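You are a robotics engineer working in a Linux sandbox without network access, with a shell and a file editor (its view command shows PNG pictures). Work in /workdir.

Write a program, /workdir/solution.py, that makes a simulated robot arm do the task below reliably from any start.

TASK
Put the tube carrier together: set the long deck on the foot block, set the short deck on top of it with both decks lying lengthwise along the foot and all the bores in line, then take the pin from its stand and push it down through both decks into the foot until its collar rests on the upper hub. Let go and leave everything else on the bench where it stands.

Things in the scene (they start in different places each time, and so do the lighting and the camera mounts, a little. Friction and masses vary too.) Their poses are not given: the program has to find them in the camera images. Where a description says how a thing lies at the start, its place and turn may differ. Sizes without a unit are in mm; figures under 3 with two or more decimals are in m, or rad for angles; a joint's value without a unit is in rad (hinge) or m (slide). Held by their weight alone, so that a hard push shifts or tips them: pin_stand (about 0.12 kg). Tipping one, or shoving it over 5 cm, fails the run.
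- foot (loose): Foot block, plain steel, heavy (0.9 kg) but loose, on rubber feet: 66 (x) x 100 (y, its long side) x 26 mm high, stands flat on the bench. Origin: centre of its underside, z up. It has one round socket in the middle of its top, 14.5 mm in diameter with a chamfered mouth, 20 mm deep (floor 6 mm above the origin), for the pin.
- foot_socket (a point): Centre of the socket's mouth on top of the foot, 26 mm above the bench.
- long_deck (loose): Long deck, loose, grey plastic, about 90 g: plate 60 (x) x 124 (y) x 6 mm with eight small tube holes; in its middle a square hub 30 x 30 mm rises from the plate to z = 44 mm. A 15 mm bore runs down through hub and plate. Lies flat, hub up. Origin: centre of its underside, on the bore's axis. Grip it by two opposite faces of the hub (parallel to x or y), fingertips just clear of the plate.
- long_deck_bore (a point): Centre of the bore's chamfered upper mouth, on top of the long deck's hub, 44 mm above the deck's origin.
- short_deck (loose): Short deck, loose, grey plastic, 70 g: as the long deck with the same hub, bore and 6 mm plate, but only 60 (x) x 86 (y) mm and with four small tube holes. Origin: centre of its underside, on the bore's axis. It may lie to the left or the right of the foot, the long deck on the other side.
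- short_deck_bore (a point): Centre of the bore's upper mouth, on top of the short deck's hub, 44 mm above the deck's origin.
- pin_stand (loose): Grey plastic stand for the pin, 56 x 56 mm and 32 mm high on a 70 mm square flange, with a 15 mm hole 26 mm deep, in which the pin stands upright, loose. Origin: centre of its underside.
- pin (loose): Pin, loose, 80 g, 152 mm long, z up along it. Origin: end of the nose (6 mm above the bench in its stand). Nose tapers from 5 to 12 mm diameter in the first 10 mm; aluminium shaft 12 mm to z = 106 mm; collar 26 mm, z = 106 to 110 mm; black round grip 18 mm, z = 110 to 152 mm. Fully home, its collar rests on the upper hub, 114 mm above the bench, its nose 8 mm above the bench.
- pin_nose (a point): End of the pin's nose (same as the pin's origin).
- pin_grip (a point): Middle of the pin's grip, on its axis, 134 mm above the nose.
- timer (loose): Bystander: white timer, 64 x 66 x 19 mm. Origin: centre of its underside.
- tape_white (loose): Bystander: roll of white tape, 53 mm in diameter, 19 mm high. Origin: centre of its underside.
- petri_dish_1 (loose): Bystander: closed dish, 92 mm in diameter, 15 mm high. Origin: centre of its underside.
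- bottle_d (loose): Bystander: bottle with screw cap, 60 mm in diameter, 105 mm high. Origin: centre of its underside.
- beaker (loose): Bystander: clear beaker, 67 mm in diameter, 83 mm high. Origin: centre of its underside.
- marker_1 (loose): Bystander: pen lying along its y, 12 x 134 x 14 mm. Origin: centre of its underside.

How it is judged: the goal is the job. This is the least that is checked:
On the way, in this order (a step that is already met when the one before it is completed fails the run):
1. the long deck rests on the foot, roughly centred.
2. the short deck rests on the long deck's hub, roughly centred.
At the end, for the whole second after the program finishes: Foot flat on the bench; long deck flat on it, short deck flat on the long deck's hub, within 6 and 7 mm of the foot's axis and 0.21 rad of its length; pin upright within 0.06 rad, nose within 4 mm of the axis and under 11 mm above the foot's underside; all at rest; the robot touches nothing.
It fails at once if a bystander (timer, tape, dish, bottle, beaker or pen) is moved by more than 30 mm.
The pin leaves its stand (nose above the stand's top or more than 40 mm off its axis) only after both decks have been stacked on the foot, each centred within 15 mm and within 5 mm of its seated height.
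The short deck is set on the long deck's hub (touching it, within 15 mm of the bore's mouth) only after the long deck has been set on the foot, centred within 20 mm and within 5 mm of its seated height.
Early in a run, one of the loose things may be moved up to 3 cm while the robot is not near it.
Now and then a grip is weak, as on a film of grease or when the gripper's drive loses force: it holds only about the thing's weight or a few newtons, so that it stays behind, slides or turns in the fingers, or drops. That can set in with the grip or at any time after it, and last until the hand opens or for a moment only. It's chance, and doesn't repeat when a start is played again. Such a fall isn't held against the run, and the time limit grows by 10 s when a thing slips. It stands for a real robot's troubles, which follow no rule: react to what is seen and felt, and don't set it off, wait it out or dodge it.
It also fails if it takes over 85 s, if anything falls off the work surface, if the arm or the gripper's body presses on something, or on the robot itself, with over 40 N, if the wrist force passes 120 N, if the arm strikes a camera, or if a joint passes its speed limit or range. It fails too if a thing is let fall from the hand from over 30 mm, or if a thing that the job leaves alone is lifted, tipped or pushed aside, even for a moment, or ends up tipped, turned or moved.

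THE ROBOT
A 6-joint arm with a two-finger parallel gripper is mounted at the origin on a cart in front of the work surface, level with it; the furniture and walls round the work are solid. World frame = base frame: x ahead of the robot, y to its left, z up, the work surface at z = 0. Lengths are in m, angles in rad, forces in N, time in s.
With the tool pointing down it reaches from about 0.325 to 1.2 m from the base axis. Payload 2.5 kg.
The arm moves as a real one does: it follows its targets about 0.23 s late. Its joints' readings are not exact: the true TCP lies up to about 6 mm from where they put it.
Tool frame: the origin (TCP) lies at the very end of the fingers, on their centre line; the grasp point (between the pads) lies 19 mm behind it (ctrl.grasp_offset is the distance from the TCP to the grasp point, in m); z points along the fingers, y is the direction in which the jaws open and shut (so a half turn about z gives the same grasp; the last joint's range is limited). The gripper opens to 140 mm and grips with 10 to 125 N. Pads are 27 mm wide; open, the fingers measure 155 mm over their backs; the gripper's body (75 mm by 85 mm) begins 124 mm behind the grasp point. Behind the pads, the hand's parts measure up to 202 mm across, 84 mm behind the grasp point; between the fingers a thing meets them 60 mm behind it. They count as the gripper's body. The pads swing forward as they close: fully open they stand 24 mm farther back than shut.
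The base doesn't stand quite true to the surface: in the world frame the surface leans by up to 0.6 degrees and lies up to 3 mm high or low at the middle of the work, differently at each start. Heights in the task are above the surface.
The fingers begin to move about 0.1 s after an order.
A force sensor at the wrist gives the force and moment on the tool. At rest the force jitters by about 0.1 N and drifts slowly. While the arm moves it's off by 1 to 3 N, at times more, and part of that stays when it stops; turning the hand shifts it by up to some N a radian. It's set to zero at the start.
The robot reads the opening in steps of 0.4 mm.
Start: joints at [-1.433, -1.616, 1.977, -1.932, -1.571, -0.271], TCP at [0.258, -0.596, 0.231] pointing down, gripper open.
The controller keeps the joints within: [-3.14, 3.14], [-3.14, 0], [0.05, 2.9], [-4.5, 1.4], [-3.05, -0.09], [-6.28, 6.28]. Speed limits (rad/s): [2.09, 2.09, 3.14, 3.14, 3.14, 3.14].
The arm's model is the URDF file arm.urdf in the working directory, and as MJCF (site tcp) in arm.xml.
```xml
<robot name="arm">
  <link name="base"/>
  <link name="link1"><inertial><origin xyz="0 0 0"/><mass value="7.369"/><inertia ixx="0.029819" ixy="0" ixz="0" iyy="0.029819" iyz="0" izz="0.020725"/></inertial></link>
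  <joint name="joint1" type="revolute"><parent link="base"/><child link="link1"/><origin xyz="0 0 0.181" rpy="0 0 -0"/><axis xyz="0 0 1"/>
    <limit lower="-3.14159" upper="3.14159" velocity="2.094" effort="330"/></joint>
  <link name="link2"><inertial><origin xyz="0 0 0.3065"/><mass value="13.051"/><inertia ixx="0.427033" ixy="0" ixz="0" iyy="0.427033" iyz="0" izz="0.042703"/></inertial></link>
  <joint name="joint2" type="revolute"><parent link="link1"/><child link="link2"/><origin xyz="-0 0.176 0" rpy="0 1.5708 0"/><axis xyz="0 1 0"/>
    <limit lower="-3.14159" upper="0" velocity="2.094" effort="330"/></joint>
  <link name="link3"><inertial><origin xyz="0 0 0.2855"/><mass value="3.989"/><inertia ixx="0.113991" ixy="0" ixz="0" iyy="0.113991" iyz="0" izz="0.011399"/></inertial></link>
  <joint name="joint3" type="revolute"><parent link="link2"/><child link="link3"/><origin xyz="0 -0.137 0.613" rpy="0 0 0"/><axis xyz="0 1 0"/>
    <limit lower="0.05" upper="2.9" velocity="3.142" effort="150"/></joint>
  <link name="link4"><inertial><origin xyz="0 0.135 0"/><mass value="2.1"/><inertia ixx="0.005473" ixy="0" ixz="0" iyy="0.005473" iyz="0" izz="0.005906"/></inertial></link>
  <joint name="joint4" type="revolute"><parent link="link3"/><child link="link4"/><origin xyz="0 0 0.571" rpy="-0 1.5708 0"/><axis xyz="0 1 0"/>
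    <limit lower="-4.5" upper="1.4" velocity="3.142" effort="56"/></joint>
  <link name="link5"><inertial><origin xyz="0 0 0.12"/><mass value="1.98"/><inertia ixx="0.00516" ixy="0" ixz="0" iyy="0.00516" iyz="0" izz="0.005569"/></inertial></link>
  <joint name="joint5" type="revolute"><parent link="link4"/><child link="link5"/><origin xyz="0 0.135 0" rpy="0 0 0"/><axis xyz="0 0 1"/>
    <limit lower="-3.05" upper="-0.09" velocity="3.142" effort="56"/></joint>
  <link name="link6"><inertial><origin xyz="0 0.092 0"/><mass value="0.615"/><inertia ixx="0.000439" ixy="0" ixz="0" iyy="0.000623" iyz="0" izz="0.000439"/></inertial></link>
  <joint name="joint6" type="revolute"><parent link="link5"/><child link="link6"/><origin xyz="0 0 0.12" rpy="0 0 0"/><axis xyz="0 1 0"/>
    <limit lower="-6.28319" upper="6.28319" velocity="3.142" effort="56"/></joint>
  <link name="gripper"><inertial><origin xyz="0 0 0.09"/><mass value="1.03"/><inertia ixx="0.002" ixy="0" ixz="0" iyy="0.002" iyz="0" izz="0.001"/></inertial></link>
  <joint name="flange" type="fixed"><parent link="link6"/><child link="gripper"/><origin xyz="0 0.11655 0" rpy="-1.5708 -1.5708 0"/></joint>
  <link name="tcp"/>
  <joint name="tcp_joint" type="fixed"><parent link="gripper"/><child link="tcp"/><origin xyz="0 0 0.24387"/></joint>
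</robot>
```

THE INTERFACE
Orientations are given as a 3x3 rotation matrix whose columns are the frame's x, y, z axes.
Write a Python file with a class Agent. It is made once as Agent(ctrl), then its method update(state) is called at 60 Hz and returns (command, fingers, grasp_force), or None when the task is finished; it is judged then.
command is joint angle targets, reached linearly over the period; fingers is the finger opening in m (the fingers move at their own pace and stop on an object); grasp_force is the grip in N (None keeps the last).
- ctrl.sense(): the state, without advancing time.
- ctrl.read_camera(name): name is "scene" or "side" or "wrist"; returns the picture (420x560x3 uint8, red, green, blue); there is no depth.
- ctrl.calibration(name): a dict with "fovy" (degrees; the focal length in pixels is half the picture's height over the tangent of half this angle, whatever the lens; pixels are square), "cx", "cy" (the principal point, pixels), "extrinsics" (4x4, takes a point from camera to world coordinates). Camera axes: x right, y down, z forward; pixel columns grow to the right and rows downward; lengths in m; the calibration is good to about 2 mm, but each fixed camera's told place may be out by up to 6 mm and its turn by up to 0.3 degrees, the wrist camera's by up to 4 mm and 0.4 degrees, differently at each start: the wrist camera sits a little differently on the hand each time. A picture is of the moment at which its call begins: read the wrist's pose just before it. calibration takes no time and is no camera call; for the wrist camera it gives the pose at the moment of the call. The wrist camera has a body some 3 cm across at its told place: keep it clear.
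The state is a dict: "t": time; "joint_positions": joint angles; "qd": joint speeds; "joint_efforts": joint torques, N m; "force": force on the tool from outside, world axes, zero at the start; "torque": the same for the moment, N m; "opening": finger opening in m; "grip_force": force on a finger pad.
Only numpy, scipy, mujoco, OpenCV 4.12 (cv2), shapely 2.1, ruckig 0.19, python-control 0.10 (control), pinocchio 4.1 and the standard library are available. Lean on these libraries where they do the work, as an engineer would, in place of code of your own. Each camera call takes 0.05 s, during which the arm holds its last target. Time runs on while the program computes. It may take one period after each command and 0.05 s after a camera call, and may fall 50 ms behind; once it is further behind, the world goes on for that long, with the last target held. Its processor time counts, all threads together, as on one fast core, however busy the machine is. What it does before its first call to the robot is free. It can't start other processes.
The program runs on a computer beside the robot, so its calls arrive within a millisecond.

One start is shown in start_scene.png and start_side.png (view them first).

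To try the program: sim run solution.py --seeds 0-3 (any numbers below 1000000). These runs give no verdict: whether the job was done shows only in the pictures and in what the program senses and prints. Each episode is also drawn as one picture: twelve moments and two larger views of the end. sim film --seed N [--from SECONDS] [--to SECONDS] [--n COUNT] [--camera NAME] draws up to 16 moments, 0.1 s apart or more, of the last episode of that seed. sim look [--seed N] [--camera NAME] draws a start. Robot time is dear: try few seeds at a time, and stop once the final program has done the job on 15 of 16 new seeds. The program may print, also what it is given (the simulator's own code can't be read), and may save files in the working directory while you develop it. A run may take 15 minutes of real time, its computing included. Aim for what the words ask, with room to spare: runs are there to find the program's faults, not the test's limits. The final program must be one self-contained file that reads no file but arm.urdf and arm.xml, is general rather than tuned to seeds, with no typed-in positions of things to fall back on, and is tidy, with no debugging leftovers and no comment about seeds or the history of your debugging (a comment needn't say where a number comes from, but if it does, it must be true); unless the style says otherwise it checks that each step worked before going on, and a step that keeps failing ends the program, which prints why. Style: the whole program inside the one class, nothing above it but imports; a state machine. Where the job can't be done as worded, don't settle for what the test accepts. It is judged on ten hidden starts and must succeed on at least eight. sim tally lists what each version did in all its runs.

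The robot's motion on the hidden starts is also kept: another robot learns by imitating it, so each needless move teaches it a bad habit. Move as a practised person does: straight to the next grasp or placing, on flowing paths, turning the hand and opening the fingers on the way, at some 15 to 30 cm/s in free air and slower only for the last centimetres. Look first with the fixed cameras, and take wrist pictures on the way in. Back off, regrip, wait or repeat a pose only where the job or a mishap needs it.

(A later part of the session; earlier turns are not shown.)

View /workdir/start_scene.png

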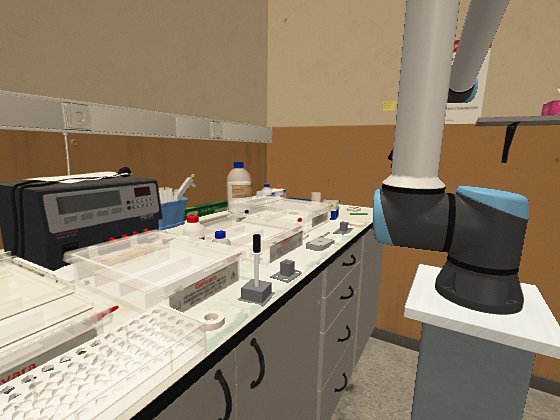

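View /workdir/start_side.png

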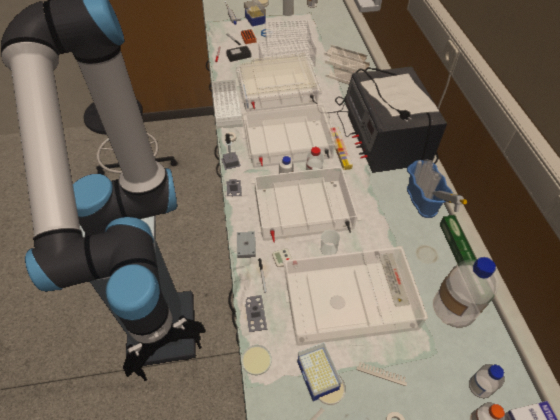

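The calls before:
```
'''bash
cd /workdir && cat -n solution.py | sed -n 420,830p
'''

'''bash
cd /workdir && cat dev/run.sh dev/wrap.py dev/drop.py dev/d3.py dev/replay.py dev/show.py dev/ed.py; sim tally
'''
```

```text
   420	        while np.abs(self.coordinates(self.tool) - target).max() > 0.008 and self.now < deadline:
   421	            yield
   422	
   423	    def travel(self, aim, watch, cruise, enter, confirmed, vertical_speed=0.2):
   424	        """Arc to the tool pose aim(): rise, cross at the cruise height and come down on it.
   425	
   426	        The last stretch, of height enter, is vertical and waits for confirmed(). Returns
   427	        whether the hand arrived, without a collision and without losing its part.
   428	        """
   429	        start, target = self.position, self.coordinates(aim())
   430	        above, rising = cruise - target[2], True
   431	        deadline = self.now + 4.0 + np.linalg.norm(target[:3] - start[:3]) / vertical_speed
   432	        self.pace(target)
   433	        while self.holding() and self.now < deadline:
   434	            if np.linalg.norm(self.load) > 15.0:
   435	                self.halt()
   436	                break
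   437	            watch()
   438	            target, here = self.coordinates(aim()), self.position
   439	            gap = np.linalg.norm(target[:2] - here[:2]) + 0.03 * np.linalg.norm(target[3:] - here[3:])
   440	            if gap > 0.003 or not confirmed():
   441	                above = min(above, enter + 0.3 * np.sqrt(gap) + (0.0 if confirmed() else 0.02))
   442	                target[2] += max(above, enter)
   443	            elif abs(here[2] - target[2]) < 0.0005:
   444	                miss = np.abs(self.coordinates(self.tool) - target)
   445	                if np.hypot(*miss[:2]) < 0.0012 and miss[3:].max() < 0.008 and (self.held is not None or miss[2] < 0.0015):
   446	                    return True
   447	            rising = rising and here[2] < min(cruise - 0.022 - 0.8 * max(gap - 0.11, 0.0), target[2] - 0.002)
   448	            self.steer(np.r_[start[:2], target[2], start[3:]] if rising else target, vertical_speed)
   449	            yield
   450	        return False
   451	
   452	    def holding(self):
   453	        return self.held is None or self.sensed["opening"] > self.step.width - 0.004
   454	
   455	    def let_go(self):
   456	        self.held, self.fingers = None, self.step.width + self.JAW_ROOM
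   457	        deadline = self.now + 1.0
   458	        while self.sensed["opening"] < self.step.width + 0.004 and self.now < deadline:
   459	            yield
   460	
   461	    # ---------------------------------------------------------- finding the parts
   462	
   463	    def look_due(self, intervals=1):
   464	        return self.now - self.last_look > intervals * self.LOOK_INTERVAL
   465	
   466	    def look(self, camera="wrist"):
   467	        """Take a picture; for the wrist camera, with the patches that the fingers hide."""
   468	        sensed = self.ctrl.sense()
   469	        calibration = self.ctrl.calibration(camera)
   470	        view = self.view(calibration, self.ctrl.read_camera(camera))
   471	        view.tool, self.last_look = self.forward(sensed["joint_positions"]), sensed["t"]
   472	        if camera == "wrist":
   473	            half = sensed["opening"] / 2
   474	            outline = [(half - 0.001, 0.005), (half + 0.011, 0.005), (half + 0.024, -0.05), (half + 0.036, -0.075),
   475	                       (half + 0.044, -0.15), (0.3 * half, -0.15), (0.62 * half, -0.08)]
   476	            for side in (-1, 1):
   477	                finger = [(0.0135, self.jaw_centre + side * y, z) for y, z in outline]
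   478	                view.hidden.append(self.shadow(view, self.apply(view.tool, np.array(finger))))
   479	        return view
   480	
   481	    @staticmethod
   482	    def estimate(pose, covariance=None, time=-1.0):
   483	        """A part's pose, its position's covariance, and when it was seen (negative: only roughly)."""
   484	        return SimpleNamespace(pose=pose, covariance=covariance, time=time)
   485	
   486	    def accept(self, name, fit):
   487	        """Take in a fit if it is good: a Kalman update of the position, unless the part has moved."""
   488	        if fit.share < self.GOOD_FIT or fit.in_view < 0.3:
   489	            return False
   490	        old, pose, covariance = self.parts[name], fit.pose, fit.covariance
   491	        if old.covariance is not None and name != "pin":
   492	            known = old.covariance + np.diag([0.0003, 0.0003, 0.0001]) ** 2
   493	            change = pose[:3, 3] - old.pose[:3, 3]
   494	            spread = np.linalg.inv(known + covariance)
   495	            if change @ spread @ change < 20:
   496	                pose[:3, 3] = old.pose[:3, 3] + known @ spread @ change
   497	                covariance = known @ spread @ covariance
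   498	        self.parts[name] = self.estimate(pose, covariance, self.last_look)
   499	        return True
   500	
   501	    def turned(self, pose, widest, spacing):
   502	        return [pose @ self.pose([0, 0, 0], yaw) for yaw in np.radians(np.arange(-widest, widest + 1, spacing))]
   503	
   504	    @staticmethod
   505	    def tilts(angles, count):
   506	        headings = np.arange(count) * 2 * np.pi / count
   507	        return [(0.0, 0.0)] + [(a * np.cos(h), a * np.sin(h)) for a in angles for h in headings]
   508	
   509	    def find_layout(self, view):
   510	        """Poses of the foot, the decks and the stand that together explain the picture best."""
   511	        (near, far), (right, left) = self.SURVEY_X, self.SURVEY_Y
   512	        field = self.edge_map(view, (near - 0.13, right - 0.15), (far + 0.15, left + 0.25), 0.02, 0.003)
   513	        tiles = [self.pose([(near + far) / 2, y, 0.0]) for y in np.arange(right + 0.1, left, 0.2)]
   514	        options = {}
   515	        for name in ("foot", "long deck", "short deck", "stand"):
   516	            model, widest = ("stand with pin", 45) if name == "stand" else (name, 90)
   517	            rough = [self.match(model, self.turned(tile, widest, 15), view, field, [(far - near) / 2, 0.1])
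   518	                     for tile in tiles]
   519	            rough.sort(key=lambda option: -option.score)
   520	            options[name] = [self.match(model, self.turned(option.pose, 10, 5), view, field, 0.009)
   521	                             for option in rough[:4]]
   522	        layouts = [layout for layout in itertools.product(*options.values())
   523	                   if min(option.score for option in layout) > 0.18
   524	                   and all(np.linalg.norm(a.pose[:2, 3] - b.pose[:2, 3]) > 0.06
   525	                           for a, b in itertools.combinations(layout, 2))]
   526	        best = max(layouts, key=lambda layout: sum(option.score for option in layout), default=[])
   527	        return {name: option.pose for name, option in zip(options, best)}
   528	
   529	    def locate(self, name, view):
   530	        """Update a resting part from a wrist picture; it has stayed put unless seen better elsewhere."""
   531	        if name == "pin":
   532	            return self.locate_pin(view)
   533	        old = self.parts[name]
   534	        centre = old.pose[:3, 3]
   535	        field = self.edge_map(view, centre[:2] - 0.13, centre[:2] + 0.13, centre[2] + 0.02, 0.002)
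   536	        found = self.match(name, self.turned(old.pose, 15, 5), view, field, 0.046)
   537	        fit = self.refine(name, found.pose, view, [0.01, 0.01, 0.008, 0.003, 0.003, 0.1])
   538	        if old.time >= 0:
   539	            unmoved = self.refine(name, old.pose, view, [0.003, 0.003, 0.003, 0.002, 0.002, 0.01], ranges=(3, 2, 2))
   540	            if fit.share < max(unmoved.share + 0.1, 0.7 if fit.in_view > 0.5 else 0.88):
   541	                fit = unmoved
   542	        return self.accept(name, fit)
   543	
   544	    def locate_pin(self, view):
   545	        """In the stack the pin is upright; in its stand it leans any way about the hole's mouth."""
   546	        if "fallen pin" in self.parts:
   547	            seen, fallen = self.locate("fallen pin", view), self.parts["fallen pin"]
   548	            self.parts["pin"] = self.estimate(fallen.pose @ self.lying, time=fallen.time)
   549	            return seen
   550	        if self.pin_in_stack():
   551	            fit = self.refine("pin head", self.parts["pin"].pose, view, [0.001, 0.001, 0.008, 0.005, 0.005, 0.001])
   552	            return self.accept("pin", fit)
   553	        self.locate("stand", view)
   554	        if self.parts["stand"].time < 0:
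   555	            return False
   556	        mouth = self.parts["stand"].pose[:3, 3] + 0.026 * self.UP
   557	        to_nose = self.pose([0, 0, -0.02])
   558	        field = self.edge_map(view, mouth[:2] - 0.07, mouth[:2] + 0.07, mouth[2] + 0.1, 0.001)
   559	        guesses = [self.pose(mouth, 0.0, tilt) @ to_nose for tilt in self.tilts((0.09, 0.18), 8)]
   560	        head = self.match("pin head", guesses, view, field, 0.009).pose
   561	        lean = (self.apply(head, 0.12 * self.UP)[:2] - mouth[:2]) / 0.1
   562	        pivot = self.pose(mouth, 0.0, (-lean[1], lean[0]))
   563	        fit = self.refine("pin", pivot @ to_nose, view, [0.001, 0.001, 0.001, 0.05, 0.05, 0.001], pivot)
   564	        return self.accept("pin", fit)
   565	
   566	    def find_again(self, name, spot, view):
   567	        """Search widely about a spot for a part that may have fallen."""
   568	        if name == "pin":
   569	            return self.find_pin_again(view)
   570	        step, bench = self.step, self.parts["foot"].pose[2, 3]
   571	        seated = self.parts[step.support].pose @ self.pose([0, 0, step.seat])
   572	        field = self.edge_map(view, seated[:2, 3] - 0.13, seated[:2, 3] + 0.13, seated[2, 3] + 0.02, 0.002)
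   573	        found = [self.match(name, self.turned(seated, 90, 10), view, field, 0.03)]
   574	        if step.support == "long deck":  # its hub looks the same as the one sought
   575	            hub = self.apply(self.parts["long deck"].pose, self.models["long deck"].hulls[0])
   576	            elsewhere = SimpleNamespace(**{**vars(view), "hidden": view.hidden + [self.shadow(view, hub).buffer(3)]})
   577	        else:
   578	            elsewhere = view
   579	        field = self.edge_map(elsewhere, spot[:2] - 0.2, spot[:2] + 0.2, bench + 0.03, 0.002)
   580	        for tilt in self.tilts((0.3,), 8) + [None]:
   581	            lying = (self.pose([*spot[:2], bench + 0.032]) if tilt is None
   582	                     else self.pose([*spot[:2], bench + 0.05 * np.hypot(*tilt)], 0.0, tilt))
   583	            found.append(self.match(name, self.turned(lying, 90, 12), view, field, [0.07, 0.1]))
   584	        fits = [self.refine(name, option.pose, view if option is found[0] else elsewhere,
   585	                            [0.01, 0.01, 0.01, 0.15, 0.15, 0.1], ranges=(7, 5, 3, 3, 2, 2)) for option in found]
   586	        self.parts[name].covariance = None
   587	        return self.accept(name, max(fits, key=lambda fit: fit.share))
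   588	
   589	    def find_pin_again(self, view):
   590	        """Look for the pin at any depth in the stack, in its stand, and lying on the bench."""
   591	        self.parts.pop("fallen pin", None)
   592	        home = self.parts["short deck"].pose @ self.pose([0, 0, self.STEPS[-1].seat])
   593	        fits = [self.refine("pin head", home @ self.pose([0, 0, height]), view,
   594	                            [0.001, 0.001, 0.008, 0.01, 0.01, 0.001]) for height in np.arange(0, 0.1, 0.01)]
   595	        best = max(fits, key=lambda fit: fit.share)
   596	        if best.share > 0.7 and self.accept("pin", best):
   597	            return True
   598	        self.parts["pin"] = self.estimate(self.parts["stand"].pose @ self.pose([0, 0, 0.006]))
   599	        if self.locate_pin(view):
   600	            return True
   601	        below = np.r_[view.tool[:2, 3], self.parts["foot"].pose[2, 3]]
   602	        field = self.edge_map(view, below[:2] - [0.25, 0.35], below[:2] + [0.25, 0.35], below[2] + 0.012, 0.002)
   603	        found = self.match("fallen pin", self.turned(self.pose(below), 180, 4), view, field, [0.1, 0.2])
   604	        fit = self.refine("fallen pin", found.pose, view, [0.01, 0.01, 0.003, 0.002, 0.002, 0.1])
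   605	        if fit.share < 0.7 or self.plate("long deck").distance(shapely.Point(fit.pose[:2, 3])) < 0.035:
   606	            return False
   607	        self.parts["fallen pin"] = self.estimate(fit.pose, fit.covariance, self.last_look)
   608	        return self.locate_pin(view)
   609	
   610	    def measure_grip(self, view):
   611	        """See where the part sits just after the jaws have centred it."""
   612	        name = self.step.part
   613	        if name == "pin":  # seen from behind, its depth in the hand cannot be told from a shift
   614	            slack = [0.002, 0.0005, 0.0003, 0.01, 0.015, 0.001]
   615	        else:
   616	            slack = [0.002, 0.004, 0.002, 0.005, 0.01, 0.03]
   617	        fit = self.refine(name, view.tool @ self.held, view, slack, self.hand_frame(view), ranges=(8, 5, 3, 2, 2))
   618	        if fit.share > self.GOOD_FIT_HELD:
   619	            self.gripped = self.held = np.linalg.inv(view.tool) @ fit.pose
   620	            if name != "pin":
   621	                self.jaw_centre = self.held[1, 3]
   622	
   623	    def hand_frame(self, view):
   624	        """The held part's axes turned with the jaws, at the top of its plate or collar."""
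   625	        axis = self.held[:3, 2]
   626	        frame = np.eye(4)
   627	        frame[:3, :3] = np.c_[np.cross([0, 1, 0], axis), [0, 1, 0], axis]
   628	        frame[:3, 3] = self.apply(self.held, (self.step.hold - 0.008) * self.UP)
   629	        return view.tool @ frame
   630	
   631	    def track_held(self, view):
   632	        """Follow the part as it may slide down or swing between the pads; mark what it hides."""
   633	        name, slack, swings = self.step.part, [0.0002, 0.0003, 0.003, 0.005, 0.02, 0.005], (0, -0.06, 0.06, -0.15, 0.15)
   634	        held = view.tool @ self.held
   635	        if name == "pin" and np.linalg.norm(held[:2, 3] - self.parts["short deck"].pose[:2, 3]) < 0.04:
   636	            name, slack[3:5], swings = "pin head", (0.0005, 0.0005), (0,)  # the shaft merges with the dark bore
   637	        frame = self.hand_frame(view)
   638	        fit = self.refine(name, held, view, slack, frame, ranges=(6, 4, 2, 2))
   639	        if fit.share < 0.75:
   640	            pads, centre = view.tool @ self.pose([0, 0, -0.015]), view.tool[:3, 3]
   641	            guesses = [self.pose(-slide * self.UP) @ pads @ self.pose([0, 0, 0], 0.0, (0.0, swing))
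   642	                       @ np.linalg.inv(pads) @ held for slide in np.arange(0, 0.03, 0.004) for swing in swings]
   643	            field = self.edge_map(view, centre[:2] - 0.08, centre[:2] + 0.08, centre[2], 0.0015)
   644	            found = self.match(name, guesses, view, field, 0.0).pose
   645	            slipped = self.refine(name, found, view, slack, found @ np.linalg.inv(held) @ frame)
   646	            if slipped.share > fit.share + 0.15:
   647	                fit = slipped
   648	        if fit.share > self.GOOD_FIT_HELD:
   649	            change = np.linalg.inv(held) @ fit.pose
   650	            turn = Rotation.from_matrix(change[:3, :3]).as_rotvec()
   651	            if np.linalg.norm(change[:3, 3]) < 0.002 and np.linalg.norm(turn) < 0.03:  # noise: average it
   652	                change[:3, :3], change[:3, 3] = Rotation.from_rotvec(0.3 * turn).as_matrix(), 0.3 * change[:3, 3]
   653	            self.held = self.held @ change
   654	        for hull in self.models[self.step.part].hulls:
   655	            view.hidden.append(self.shadow(view, self.apply(view.tool @ self.held, hull)).buffer(4))
   656	        return fit.share > self.GOOD_FIT_HELD
   657	
   658	    # ------------------------------------------------------------- edge models
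   659	
   660	    def prism(self, outline, low, high, kinds, weight=1.0):
   661	        """Edge samples of an upright prism (mm; a clockwise outline makes it a hole).
   662	
   663	        A row holds: point, tangent, direction to the brighter side, normal of a face that must
   664	        look at the camera, normal of a face that must look away from it, and weight.
   665	        """
   666	        corners = np.c_[outline, np.zeros(len(outline))]
   667	        sides = np.roll(corners, -1, axis=0) - corners
   668	        lengths = np.linalg.norm(sides, axis=1)
   669	        normals = np.cross(sides / lengths[:, None], self.UP)
   670	        up, none, rows = self.UP, np.zeros(3), []
   671	        for i, (corner, side, normal) in enumerate(zip(corners, sides, normals)):
   672	            along, before = side / lengths[i], normals[i - 1]
   673	            count = max(1, round(lengths[i] / 4))
   674	            for point in corner + np.outer((np.arange(count) + 0.5) / count, side):
   675	                top, bottom = point + high * up, point + low * up
   676	                samples = {"dark rim": (top, along, normal, none, none),
   677	                           "light rim": (top, along, -normal, none, none),
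   678	                           "far rim": (top, along, normal, none, normal),
   679	                           "near rim": (top, along, up, normal, none),
   680	                           "base": (bottom, along, -up, normal, none)}
   681	                rows += [np.concatenate(samples[kind]) for kind in kinds if kind != "flank"]
   682	            if "flank" in kinds:
   683	                for height in np.arange(high - 3, low + 1, -6):
   684	                    rows.append(np.concatenate((corner + height * up, up, before, normal, before)))
   685	                    rows.append(np.concatenate((corner + height * up, up, normal, before, normal)))
   686	        rows = np.c_[rows, np.full(len(rows), weight)]
   687	        rows[:, :3] *= 1e-3
   688	        return SimpleNamespace(rows=rows, hull=np.r_[corners + low * up, corners + high * up] * 1e-3)
   689	
   690	    def build_models(self):
   691	        """Each part as layers from the top down; a layer is a solid and the marks on it.
   692	
   693	        Edges that show against any background weigh more in judging a fit.
   694	        """
   695	        def box(x, y):
   696	            return np.array([[x, -y], [x, y], [-x, y], [-x, -y]], float)
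   697	
   698	        def ring(radius, count, x=0.0, y=0.0):
   699	            angles = np.arange(count) * 2 * np.pi / count
   700	            outer = radius / np.cos(np.pi / count)
   701	            return np.c_[x + outer * np.cos(angles), y + outer * np.sin(angles)]
   702	
   703	        def deck(half_length, hole_rows):
   704	            hub = [self.prism(box(15, 15), 6, 44, ["near rim", "base", "flank"], 3),
   705	                   self.prism(ring(10, 20), 44, 44, ["dark rim"], 3),
   706	                   self.prism(ring(7.5, 28)[::-1], 0, 41.5, ["near rim"], 3)]
   707	            holes = [self.prism(ring(5.9, 8, x, side * y)[::-1], 0, 6, ["far rim", "base"])
   708	                     for x in (-15, 15) for y in hole_rows for side in (-1, 1)]
   709	            return [hub, [self.prism(box(30, half_length), 0, 6, ["far rim", "base"])] + holes]
   710	
   711	        def pin(nose):
   712	            return [[self.prism(ring(8.8, 32), nose + 112.5, nose + 149, ["far rim", "base", "flank"], 3)],
   713	                    [self.prism(ring(12.8, 32), nose + 106, nose + 110, ["light rim"])],
   714	                    [self.prism(ring(6, 24), nose + 10, nose + 106, ["base", "flank"])]]
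   715	
   716	        def pin_side_on(end):
   717	            return [[self.prism(ring(8.8, 32), 110, 152, ["flank"], 3),
   718	                     self.prism(ring(8.2, 16), 110, 151.5, [end, "base"], 2)],
   719	                    [self.prism(ring(6, 24), 10, 104, ["flank"])]]
   720	
   721	        def join(layers, side_on=None):
   722	            rows = [np.vstack([piece.rows for piece in layer]) for layer in layers]
   723	            return SimpleNamespace(rows=np.vstack(rows), hulls=[layer[0].hull for layer in layers], side_on=side_on,
   724	                                   layer=np.repeat(np.arange(len(rows)), [len(block) for block in rows]))
   725	
   726	        foot = [[self.prism(box(33, 50), 0, 26, ["far rim", "near rim", "base", "flank"]),
   727	                 self.prism(ring(7.25, 32)[::-1], 6, 23.5, ["near rim", "base"])]
   728	                + [self.prism(ring(3.5, 8, *bolt), 26, 26, ["dark rim"]) for bolt in box(25, 42)]]
   729	        stand = [[self.prism(box(28, 28), 6, 32, ["near rim", "base", "flank"], 3),
   730	                  self.prism(box(28, 28), 6, 32, ["far rim"])],
   731	                 [self.prism(box(35, 35), 0, 6, ["dark rim"], 0.3)]]
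   732	        fallen = join(pin_side_on("near rim"))
   733	        fallen.rows[:, :15] = (fallen.rows[:, :15].reshape(-1, 5, 3) @ self.lying[:3, :3].T).reshape(-1, 15)
   734	        fallen.rows[:, :3] += self.lying[:3, 3]
   735	        fallen.hulls = []
   736	        return {"foot": join(foot), "long deck": join(deck(62, (30, 48))), "short deck": join(deck(43, (30,))),
   737	                "stand": join(stand), "stand with pin": join(pin(6) + stand), "fallen pin": fallen,
   738	                "pin": join(pin(0), join(pin_side_on("far rim"))),
   739	                "pin head": join(pin(0)[:2], join(pin_side_on("far rim")[:1]))}
   740	
   741	    @staticmethod
   742	    def view(calibration, picture):
   743	        focal = picture.shape[0] / 2 / np.tan(np.radians(calibration["fovy"]) / 2)
   744	        return SimpleNamespace(
   745	            grey=cv2.cvtColor(picture, cv2.COLOR_RGB2GRAY).astype(np.float32), focal=focal,
   746	            centre=np.array([calibration["cx"], calibration["cy"]]), hidden=[],
   747	            axes=calibration["extrinsics"][:3, :3], eye=calibration["extrinsics"][:3, 3])
   748	
   749	    @staticmethod
   750	    def project(view, points):
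   751	        local = (points - view.eye) @ view.axes
   752	        return view.centre + view.focal * local[..., :2] / np.maximum(local[..., 2:], 0.02)
   753	
   754	    def shadow(self, view, points):
   755	        """The patch of the picture that a convex solid covers."""
   756	        return shapely.convex_hull(shapely.linestrings(self.project(view, points)))
   757	
   758	    def edges(self, name, pose, view, chart):
   759	        """The edges that the part shows the camera: world points, charted points and normals, weights."""
   760	        model, eye = self.models[name], (view.eye - pose[:3, 3]) @ pose[:3, :3]
   761	        if model.side_on and np.hypot(*eye[:2]) > eye[2] - 0.13:
   762	            model = model.side_on
   763	        rays = eye - model.rows[:, :3]
   764	        facing = ((np.einsum("ij,ij->i", rays, model.rows[:, 9:12]) >= 0)
   765	                  & (np.einsum("ij,ij->i", rays, model.rows[:, 12:15]) <= 0))
   766	        rows, layer = model.rows[facing], model.layer[facing]
   767	        if pose[2, 3] < 0.015 and pose[2, 2] > 0.99:
   768	            rows[:, 2] = np.maximum(rows[:, 2], self.PAPER)
   769	        points = self.apply(pose, rows[:, :3])
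   770	        pixels = self.project(view, points)
   771	        seen = np.ones(len(rows), bool)
   772	        for index, hull in enumerate(model.hulls[:-1]):
   773	            seen &= (layer <= index) | ~shapely.contains_xy(self.shadow(view, self.apply(pose, hull)), pixels)
   774	        rows, points = rows[seen], points[seen]
   775	        nudges = 1e-4 * np.stack([0 * points, rows[:, 3:6], rows[:, 6:9]]) @ pose[:3, :3].T
   776	        spots, ahead, bright = chart(view, points + nudges)
   777	        normals = (ahead - spots)[:, ::-1] * [1, -1]
   778	        normals *= np.sign(np.einsum("ij,ij->i", normals, bright - spots))[:, None]
   779	        normals /= np.linalg.norm(normals, axis=1, keepdims=True) + 1e-12
   780	        return points, spots, normals, rows[:, 15]
   781	
   782	    @staticmethod
   783	    def in_sight(view, pixels):
   784	        seen = np.all((pixels > 3) & (pixels < np.array(view.grey.shape[::-1]) - 4), axis=-1)
   785	        for patch in view.hidden:
   786	            shapely.prepare(patch)
   787	            seen &= ~shapely.contains_xy(patch, pixels[..., 0], pixels[..., 1])
   788	        return seen
   789	
   790	    def edge_map(self, view, low, high, height, cell):
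   791	        """Edge strength in 16 directions, with the picture laid flat on a level plane."""
   792	        x, y = np.meshgrid(np.arange(low[0], high[0], cell), np.arange(low[1], high[1], cell), indexing="ij")
   793	        pixels = self.project(view, np.dstack([x, y, np.full_like(x, height)])).astype(np.float32)
   794	        flat = cv2.remap(view.grey, pixels, None, cv2.INTER_LINEAR, borderMode=cv2.BORDER_REPLICATE)
   795	        flat = cv2.GaussianBlur(np.log(flat + 30), (0, 0), 0.6)
   796	        slope = np.stack([cv2.Sobel(flat, -1, 0, 1), cv2.Sobel(flat, -1, 1, 0)]).reshape(2, -1) / 8
   797	        size = np.hypot(*slope) + 1e-6
   798	        angles = np.arange(16, dtype=np.float32) * np.pi / 8
   799	        cosine = np.c_[np.cos(angles), np.sin(angles)] @ (slope / size)
   800	        strength = 100 * cosine * cosine * cosine * (self.in_sight(view, pixels).ravel() * size / (size + 0.05))
   801	        return SimpleNamespace(strength=strength.astype(np.int8).reshape(16, *x.shape),
   802	                               low=np.asarray(low), height=height, cell=cell)
   803	
   804	    def match(self, name, guesses, view, field, reach):
   805	        """Slide each guessed pose over an edge map, as far as reach; the best pose and its score."""
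   806	        def chart(_, points):
   807	            rays = points - view.eye
   808	            flat = view.eye[:2] + rays[..., :2] * (field.height - view.eye[2]) / rays[..., 2:]
   809	            return (flat - field.low) / field.cell
   810	
   811	        span = np.round(np.ones(2) * reach / field.cell).astype(int)
   812	        windows = np.lib.stride_tricks.sliding_window_view(field.strength, 2 * span + 1, axis=(1, 2))
   813	        best = SimpleNamespace(score=0.0, pose=guesses[0])
   814	        for guess in guesses:
   815	            _, spots, normals, _ = self.edges(name, guess, view, chart)
   816	            corner = np.round(spots).astype(int) - span
   817	            inside = np.all((corner >= 0) & (corner < windows.shape[1:3]), axis=1)
   818	            heading = np.round(np.arctan2(normals[:, 1], normals[:, 0]) * 8 / np.pi).astype(int) % 16
   819	            votes = windows[heading[inside], corner[inside, 0], corner[inside, 1]].sum(axis=0, dtype=np.int16)
   820	            score = votes.max() / (100 * (len(spots) + 20))
   821	            if score > best.score:
   822	                shift = np.array(np.unravel_index(votes.argmax(), votes.shape)) - span
   823	                best = SimpleNamespace(score=score, pose=self.pose([*shift * field.cell, 0.0]) @ guess)
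   824	        return best
   825	
   826	    def refine(self, name, pose, view, slack, frame=None, ranges=(5, 3, 2, 2)):
   827	        """Fit a model to the picture's edges by robust Gauss-Newton steps.
   828	
   829	        slack: expected shifts and turns in the given frame (default: level, at the part's origin).
   830	        ranges: how many pixels to search to either side of an edge, round by round.
```

```text
#!/bin/bash
cd /workdir; cat solution.py dev/wrap.py $2 > dev/logged.py; sim run dev/logged.py --seeds $1


_Base = Agent
import pickle, time as _time
class Agent(_Base):
    def __init__(s, ctrl):
        super().__init__(ctrl); s.log=[]; s.pics=[]; s.ev=[]; s.nm=None; s.last=0
    def view(s, c, im):
        v=_Base.view(c,im); s.pics.append(dict(t=s.now,c=c,im=im,st=s.sensed,tool=s.tool,fits=[],stage=s.stage,held=s.held,parts=dict(s.parts))); s.pics[-1]['hidden']=v.hidden; v.rec=s.pics[-1]; v.rec['view']=v; return v
    def refine(s, name, pose, view, *a, **k):
        r=super().refine(name,pose,view,*a,**k); view.rec['fits'].append((name,pose.copy(),r.pose.copy(),r.share,r.covariance)); return r
    def dump(s):
        pics=[]
        for p in s.pics:
            p=dict(p); v=p.pop('view'); p['eye']=v.eye; p['axes']=v.axes; pics.append(p)
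        pickle.dump((s.log,pics),open('/workdir/data/run_%s.pkl'%s.tag,'wb'))
    def release(s):
        s.ev.append('[left %.1f]'%((s.tool[2,3]-s.placing_pose(0)[2,3])*1e3)); return super().release()
    def in_place(s):
        o=np.linalg.inv(s.parts[s.step.support].pose)@s.parts[s.step.part].pose
        s.ev.append('[off %.1f %.1f %.1f yaw %.2f]'%(o[0,3]*1e3,o[1,3]*1e3,(o[2,3]-s.step.seat)*1e3,o[0,1]*(s.stage<2))); return super().in_place()
    def hook(s, r): return r
    def update(s, st):
        r=s.hook(super().update(st))
        if not hasattr(s,'tag'):
            s.tag='%d'%(abs(s.pics[0]['c']['extrinsics'][0,3])*1e7%1e5); print('tag',s.tag)
        nm=s.state.__name__ if s.state else None
        if nm!=s.nm: s.ev.append('%s@%.1f'%(nm,st['t'])); s.nm=nm
        s.log.append(dict(st=st,cmd=s.position,tool=s.coordinates(s.tool),load=s.load.copy(),state=nm,stage=s.stage,fingers=s.fingers))
        if r is None: print(' '.join(s.ev)); print('min grip',[round(min([l['st']['grip_force'] for l in s.log if l['stage']==k and l['state'] in ('lift','carry','seat')]+[99])) for k in range(3)],'max side load in pin seat %.1f'%max([np.hypot(*l['load'][:2]) for l in s.log if l['stage']==2 and l['state']=='seat']+[0])); s.dump()
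        elif st['t']>80 and not s.last: s.last=1; s.dump()
        return r

_L = Agent
class Agent(_L):
    """test only: opens the fingers for a moment during the first carry of one part"""
    def hook(s, r):
        if r is None: return r
        if not hasattr(s,'plan'):
            k=int(abs(s.pics[0]['c']['extrinsics'][0,3])*1e7)
            s.plan=PLAN(k); s.t_drop=None; print('drop plan',s.plan)
        if s.t_drop is None and s.stage==s.plan[0] and s.state.__name__=='carry':
            d=np.linalg.norm(s.tool[:2,3]-s.parts['foot'].pose[:2,3])
            if d<s.plan[1]: s.t_drop=s.now; print('dropping at %.1f, %.3f from the foot'%(s.now,d))
        if s.t_drop is not None and s.now<s.t_drop+0.2: return r[0], s.step.width+0.002, r[2]
        return r

_L = Agent
class Agent(_L):
    """test only: opens the fingers for a moment during the first carry of one part"""
    def hook(s, r):
        if r is None: return r
        if not hasattr(s,'plan'):
            k=int(abs(s.pics[0]['c']['extrinsics'][0,3])*1e7)
            s.plan=PLAN(k); s.t_drop=None; print('drop plan',s.plan)
        if s.t_drop is None and s.stage==s.plan[0] and s.state.__name__=='carry':
            d=np.linalg.norm(s.tool[:2,3]-s.parts['foot'].pose[:2,3])
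            if d<s.plan[1]: s.t_drop=s.now; print('dropping at %.1f, %.3f from the foot'%(s.now,d))
        if s.t_drop is not None and s.now<s.t_drop+0.2: return r[0], s.step.width+0.002, r[2]
        return r
PLAN=lambda k:{3836:(1,.16),21140:(2,.36),68626:(0,.13),9729:(1,.12)}[k%100000]
from u import *
import sys,time,os; os.chdir('/workdir'); sys.path.insert(0,'/workdir'); import solution
class C:
    def sense(s): return s.q['st']
    def calibration(s,n): return s.q['c']
    def read_camera(s,n): return s.q['im']
class R(solution.Agent):
    def accept(s,n,f): s.out+=' [%s %.2f]'%(n,f.share); return super().accept(n,f)
    def refine(s,*a,**k): r=super().refine(*a,**k); s.sh.append(round(float(r.share),2)); return r
def fmt(A,P): return '%s %s'%(np.round(P[:3,3]*1e3,1).tolist(),np.round(np.degrees(A.coordinates(P@A.DOWN)[3:]),1).tolist())
for tag in sys.argv[1:]:
    log,pics=pickle.load(open('data/run_%s.pkl'%tag,'rb')); c=C(); A=R(c); A.sh=[]; print('=====',tag)
    c.q=pics[0]; L=A.find_layout(A.look('side')); A.parts={n:A.estimate(p) for n,p in L.items()}; A.parts['pin']=A.estimate(L['stand']@A.pose([0,0,.006]))
    T=np.array([l['st']['t'] for l in log]); prev=None
    for q in pics[1:]:
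        c.q=q; A.stage=q['stage']; st=A.step; A.out=''; A.sh=[]; t=time.process_time(); v=A.look(); i=np.searchsorted(T,q['t']-1e-6); state=log[max(i-1,0)]['state']
        if q['held'] is not None:
            if A.held is None:
                j=max(k for k in range(i) if log[k]['state']=='grip'); tool=A.forward(log[j]['st']['joint_positions'])
                A.gripped=A.held=np.linalg.inv(A.grasp_pose())@A.parts[st.part].pose; A.measure_grip(v)
            else: A.track_held(v)
            s='H '+fmt(A,A.DOWN@A.held)
            if np.linalg.norm(A.parts[st.support].pose[:2,3]-v.tool[:2,3])<.2: A.locate(st.support,v); s+=' sup '+fmt(A,A.parts[st.support].pose)
        else:
            if A.held is not None:
                j=max(k for k in range(i) if log[k]['state'] in('seat','lift','carry')); A.parts[st.part]=A.estimate(A.forward(log[j]['st']['joint_positions'])@A.held,time=0.); A.held=None
            if state=='recover': A.find_again(st.part,A.parts[st.part].pose[:3,3],v)
            else: A.locate(st.part,v)
            s=fmt(A,A.parts[st.part].pose)+(' INPLACE' if A.in_place() else '')
        print('%.1f %s %s'%(q['t'],state,st.part),s,A.sh,'%.0fms'%((time.process_time()-t)*1e3))
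from u import *
import sys; sys.path.insert(0,'/workdir'); import solution
from types import SimpleNamespace
from scipy.spatial.transform import Rotation as Ro
import matplotlib; matplotlib.use('Agg'); import matplotlib.pyplot as plt
A=solution.Agent(None)
log,pics=pickle.load(open('/workdir/data/run_%s.pkl'%sys.argv[1],'rb'))
t0,t1=(float(sys.argv[2]),float(sys.argv[3])) if len(sys.argv)>2 else (0,99)
log=[l for l in log if t0<=l['st']['t']<=t1]
t=np.array([l['st']['t'] for l in log]); c=np.array([l['cmd'] for l in log]); p=np.array([l['tool'] for l in log])
f,a=plt.subplots(6,1,figsize=(18,15))
a[0].plot(p[:,1],p[:,2],'.-',ms=2); a[0].plot(p[:,1],p[:,0]-.4); a[0].set_aspect('equal')
a[1].plot(t,c[:,2],t,p[:,2]); a[2].plot(t[1:],np.diff(p[:,:3],axis=0)/np.diff(t)[:,None]); a[2].plot(t[1:],np.linalg.norm(np.diff(p[:,:3],axis=0),axis=1)/np.diff(t),'k')
a[3].plot(t,[l['load'] for l in log]); a[4].plot(t,[l['st']['opening']*1e3 for l in log],t,[l['st']['grip_force'] for l in log]); a[4].set_ylim(0,60); a[5].plot(t,p[:,3:]); a[5].set_ylim(-.5,.5)
for x in a: x.grid()
for i in range(1,len(log)):
    if log[i]['state']!=log[i-1]['state']: a[1].axvline(t[i],c='k',lw=.5); a[1].text(t[i],0,str(log[i]['state']),rotation=90)
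plt.tight_layout(); plt.savefig('/tmp/b.png',dpi=90)
o=[]
for q in pics[1:]:
    if not t0<=q['t']<=t1: continue
    v=A.view(q['c'],q['im']); v.eye=q['eye']; v.axes=q['axes']; v.hidden=q['hidden'][:2]
    im=cv2.resize(q['im'][120:340,130:430],None,fx=1.5,fy=1.5,interpolation=cv2.INTER_CUBIC)
    s='%.1f '%q['t']
    for n,p0,p1,sh,cov in q['fits']:
        px=A.edges(n,p1,v,A.project)[1]; px=px[A.in_sight(v,px)]
        for u in px:
            u=np.round((u-[130,120]+.5)*1.5-.5).astype(int)
            if 0<=u[0]<450 and 0<=u[1]<330: im[u[1],u[0]]=(255,0,0)
        held=q['held'] is not None and n==A.STEPS[q['stage']].part
        P=np.linalg.inv(v.__dict__.get('tool',q['tool']))@p1 if held else p1
        if held: P=A.DOWN@P
        s+='| %s%s %.2f %s %s '%('H:'*held,n,sh,np.round(P[:3,3]*1e3,1),np.round(np.degrees(A.coordinates(P@A.DOWN)[3:]),1))
    print(s); cv2.putText(im,'%.1f'%q['t'],(5,20),0,.7,(0,0,255),2); o.append(im)
if len(o)>20: o=[o[i] for i in np.linspace(0,len(o)-1,20).astype(int)]
while len(o)%4: o.append(o[0]*0)
save('/tmp/a.png',np.vstack([np.hstack(o[i:i+4]) for i in range(0,len(o),4)]))
class Ed:
    def __init__(s,f='/workdir/solution.py'): s.f=f; s.s=open(f).read()
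    def rep(s,a,b):
        assert s.s.count(a)==1,(a,s.s.count(a)); s.s=s.s.replace(a,b)
    def between(s,a,b,new):
        assert s.s.count(a)==1,(a,s.s.count(a)); i=s.s.index(a); j=s.s.index(b,i); s.s=s.s[:i]+new+s.s[j:]
    def save(s): open(s.f,'w').write(s.s)
version 1, dev/probe.py: 6 runs, on seeds 0-5; peak wrist force 0 N, highest fall 0 mm, largest shift of a thing to be left alone 0 mm
version 2, dev/fly.py: 2 runs, on seeds 0-1; peak wrist force 1 N, highest fall 0 mm, largest shift of a thing to be left alone 0 mm
version 3, dev/logged.py: 2 runs, on seeds 0-1; peak wrist force 42 N, highest fall 0 mm, largest shift of a thing to be left alone 0 mm
version 4, dev/logged.py: 2 runs, on seeds 0-1; peak wrist force 20 N, highest fall 0 mm, largest shift of a thing to be left alone 1 mm
version 5, dev/logged.py: 8 runs, on seeds 2-9; peak wrist force 97 N, highest fall 3 mm, largest shift of a thing to be left alone 4 mm
version 6, dev/logged.py: 4 runs, on seeds 2-5; peak wrist force 26 N, highest fall 0 mm, largest shift of a thing to be left alone 0 mm
version 7, dev/logged.py: 4 runs, on seeds 2-5; peak wrist force 38 N, highest fall 19 mm, largest shift of a thing to be left alone 1 mm
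version 8, dev/logged.py: 4 runs, on seeds 10-13; peak wrist force 24 N, highest fall 112 mm, largest shift of a thing to be left alone 0 mm
version 9, dev/logged.py: 2 runs, on seeds 10,13; peak wrist force 27 N, highest fall 112 mm, largest shift of a thing to be left alone 0 mm
version 10, dev/logged.py: 4 runs, on seeds 10-13; peak wrist force 127 N, highest fall 111 mm, largest shift of a thing to be left alone 6 mm
The program as it stands hasn't run.
```

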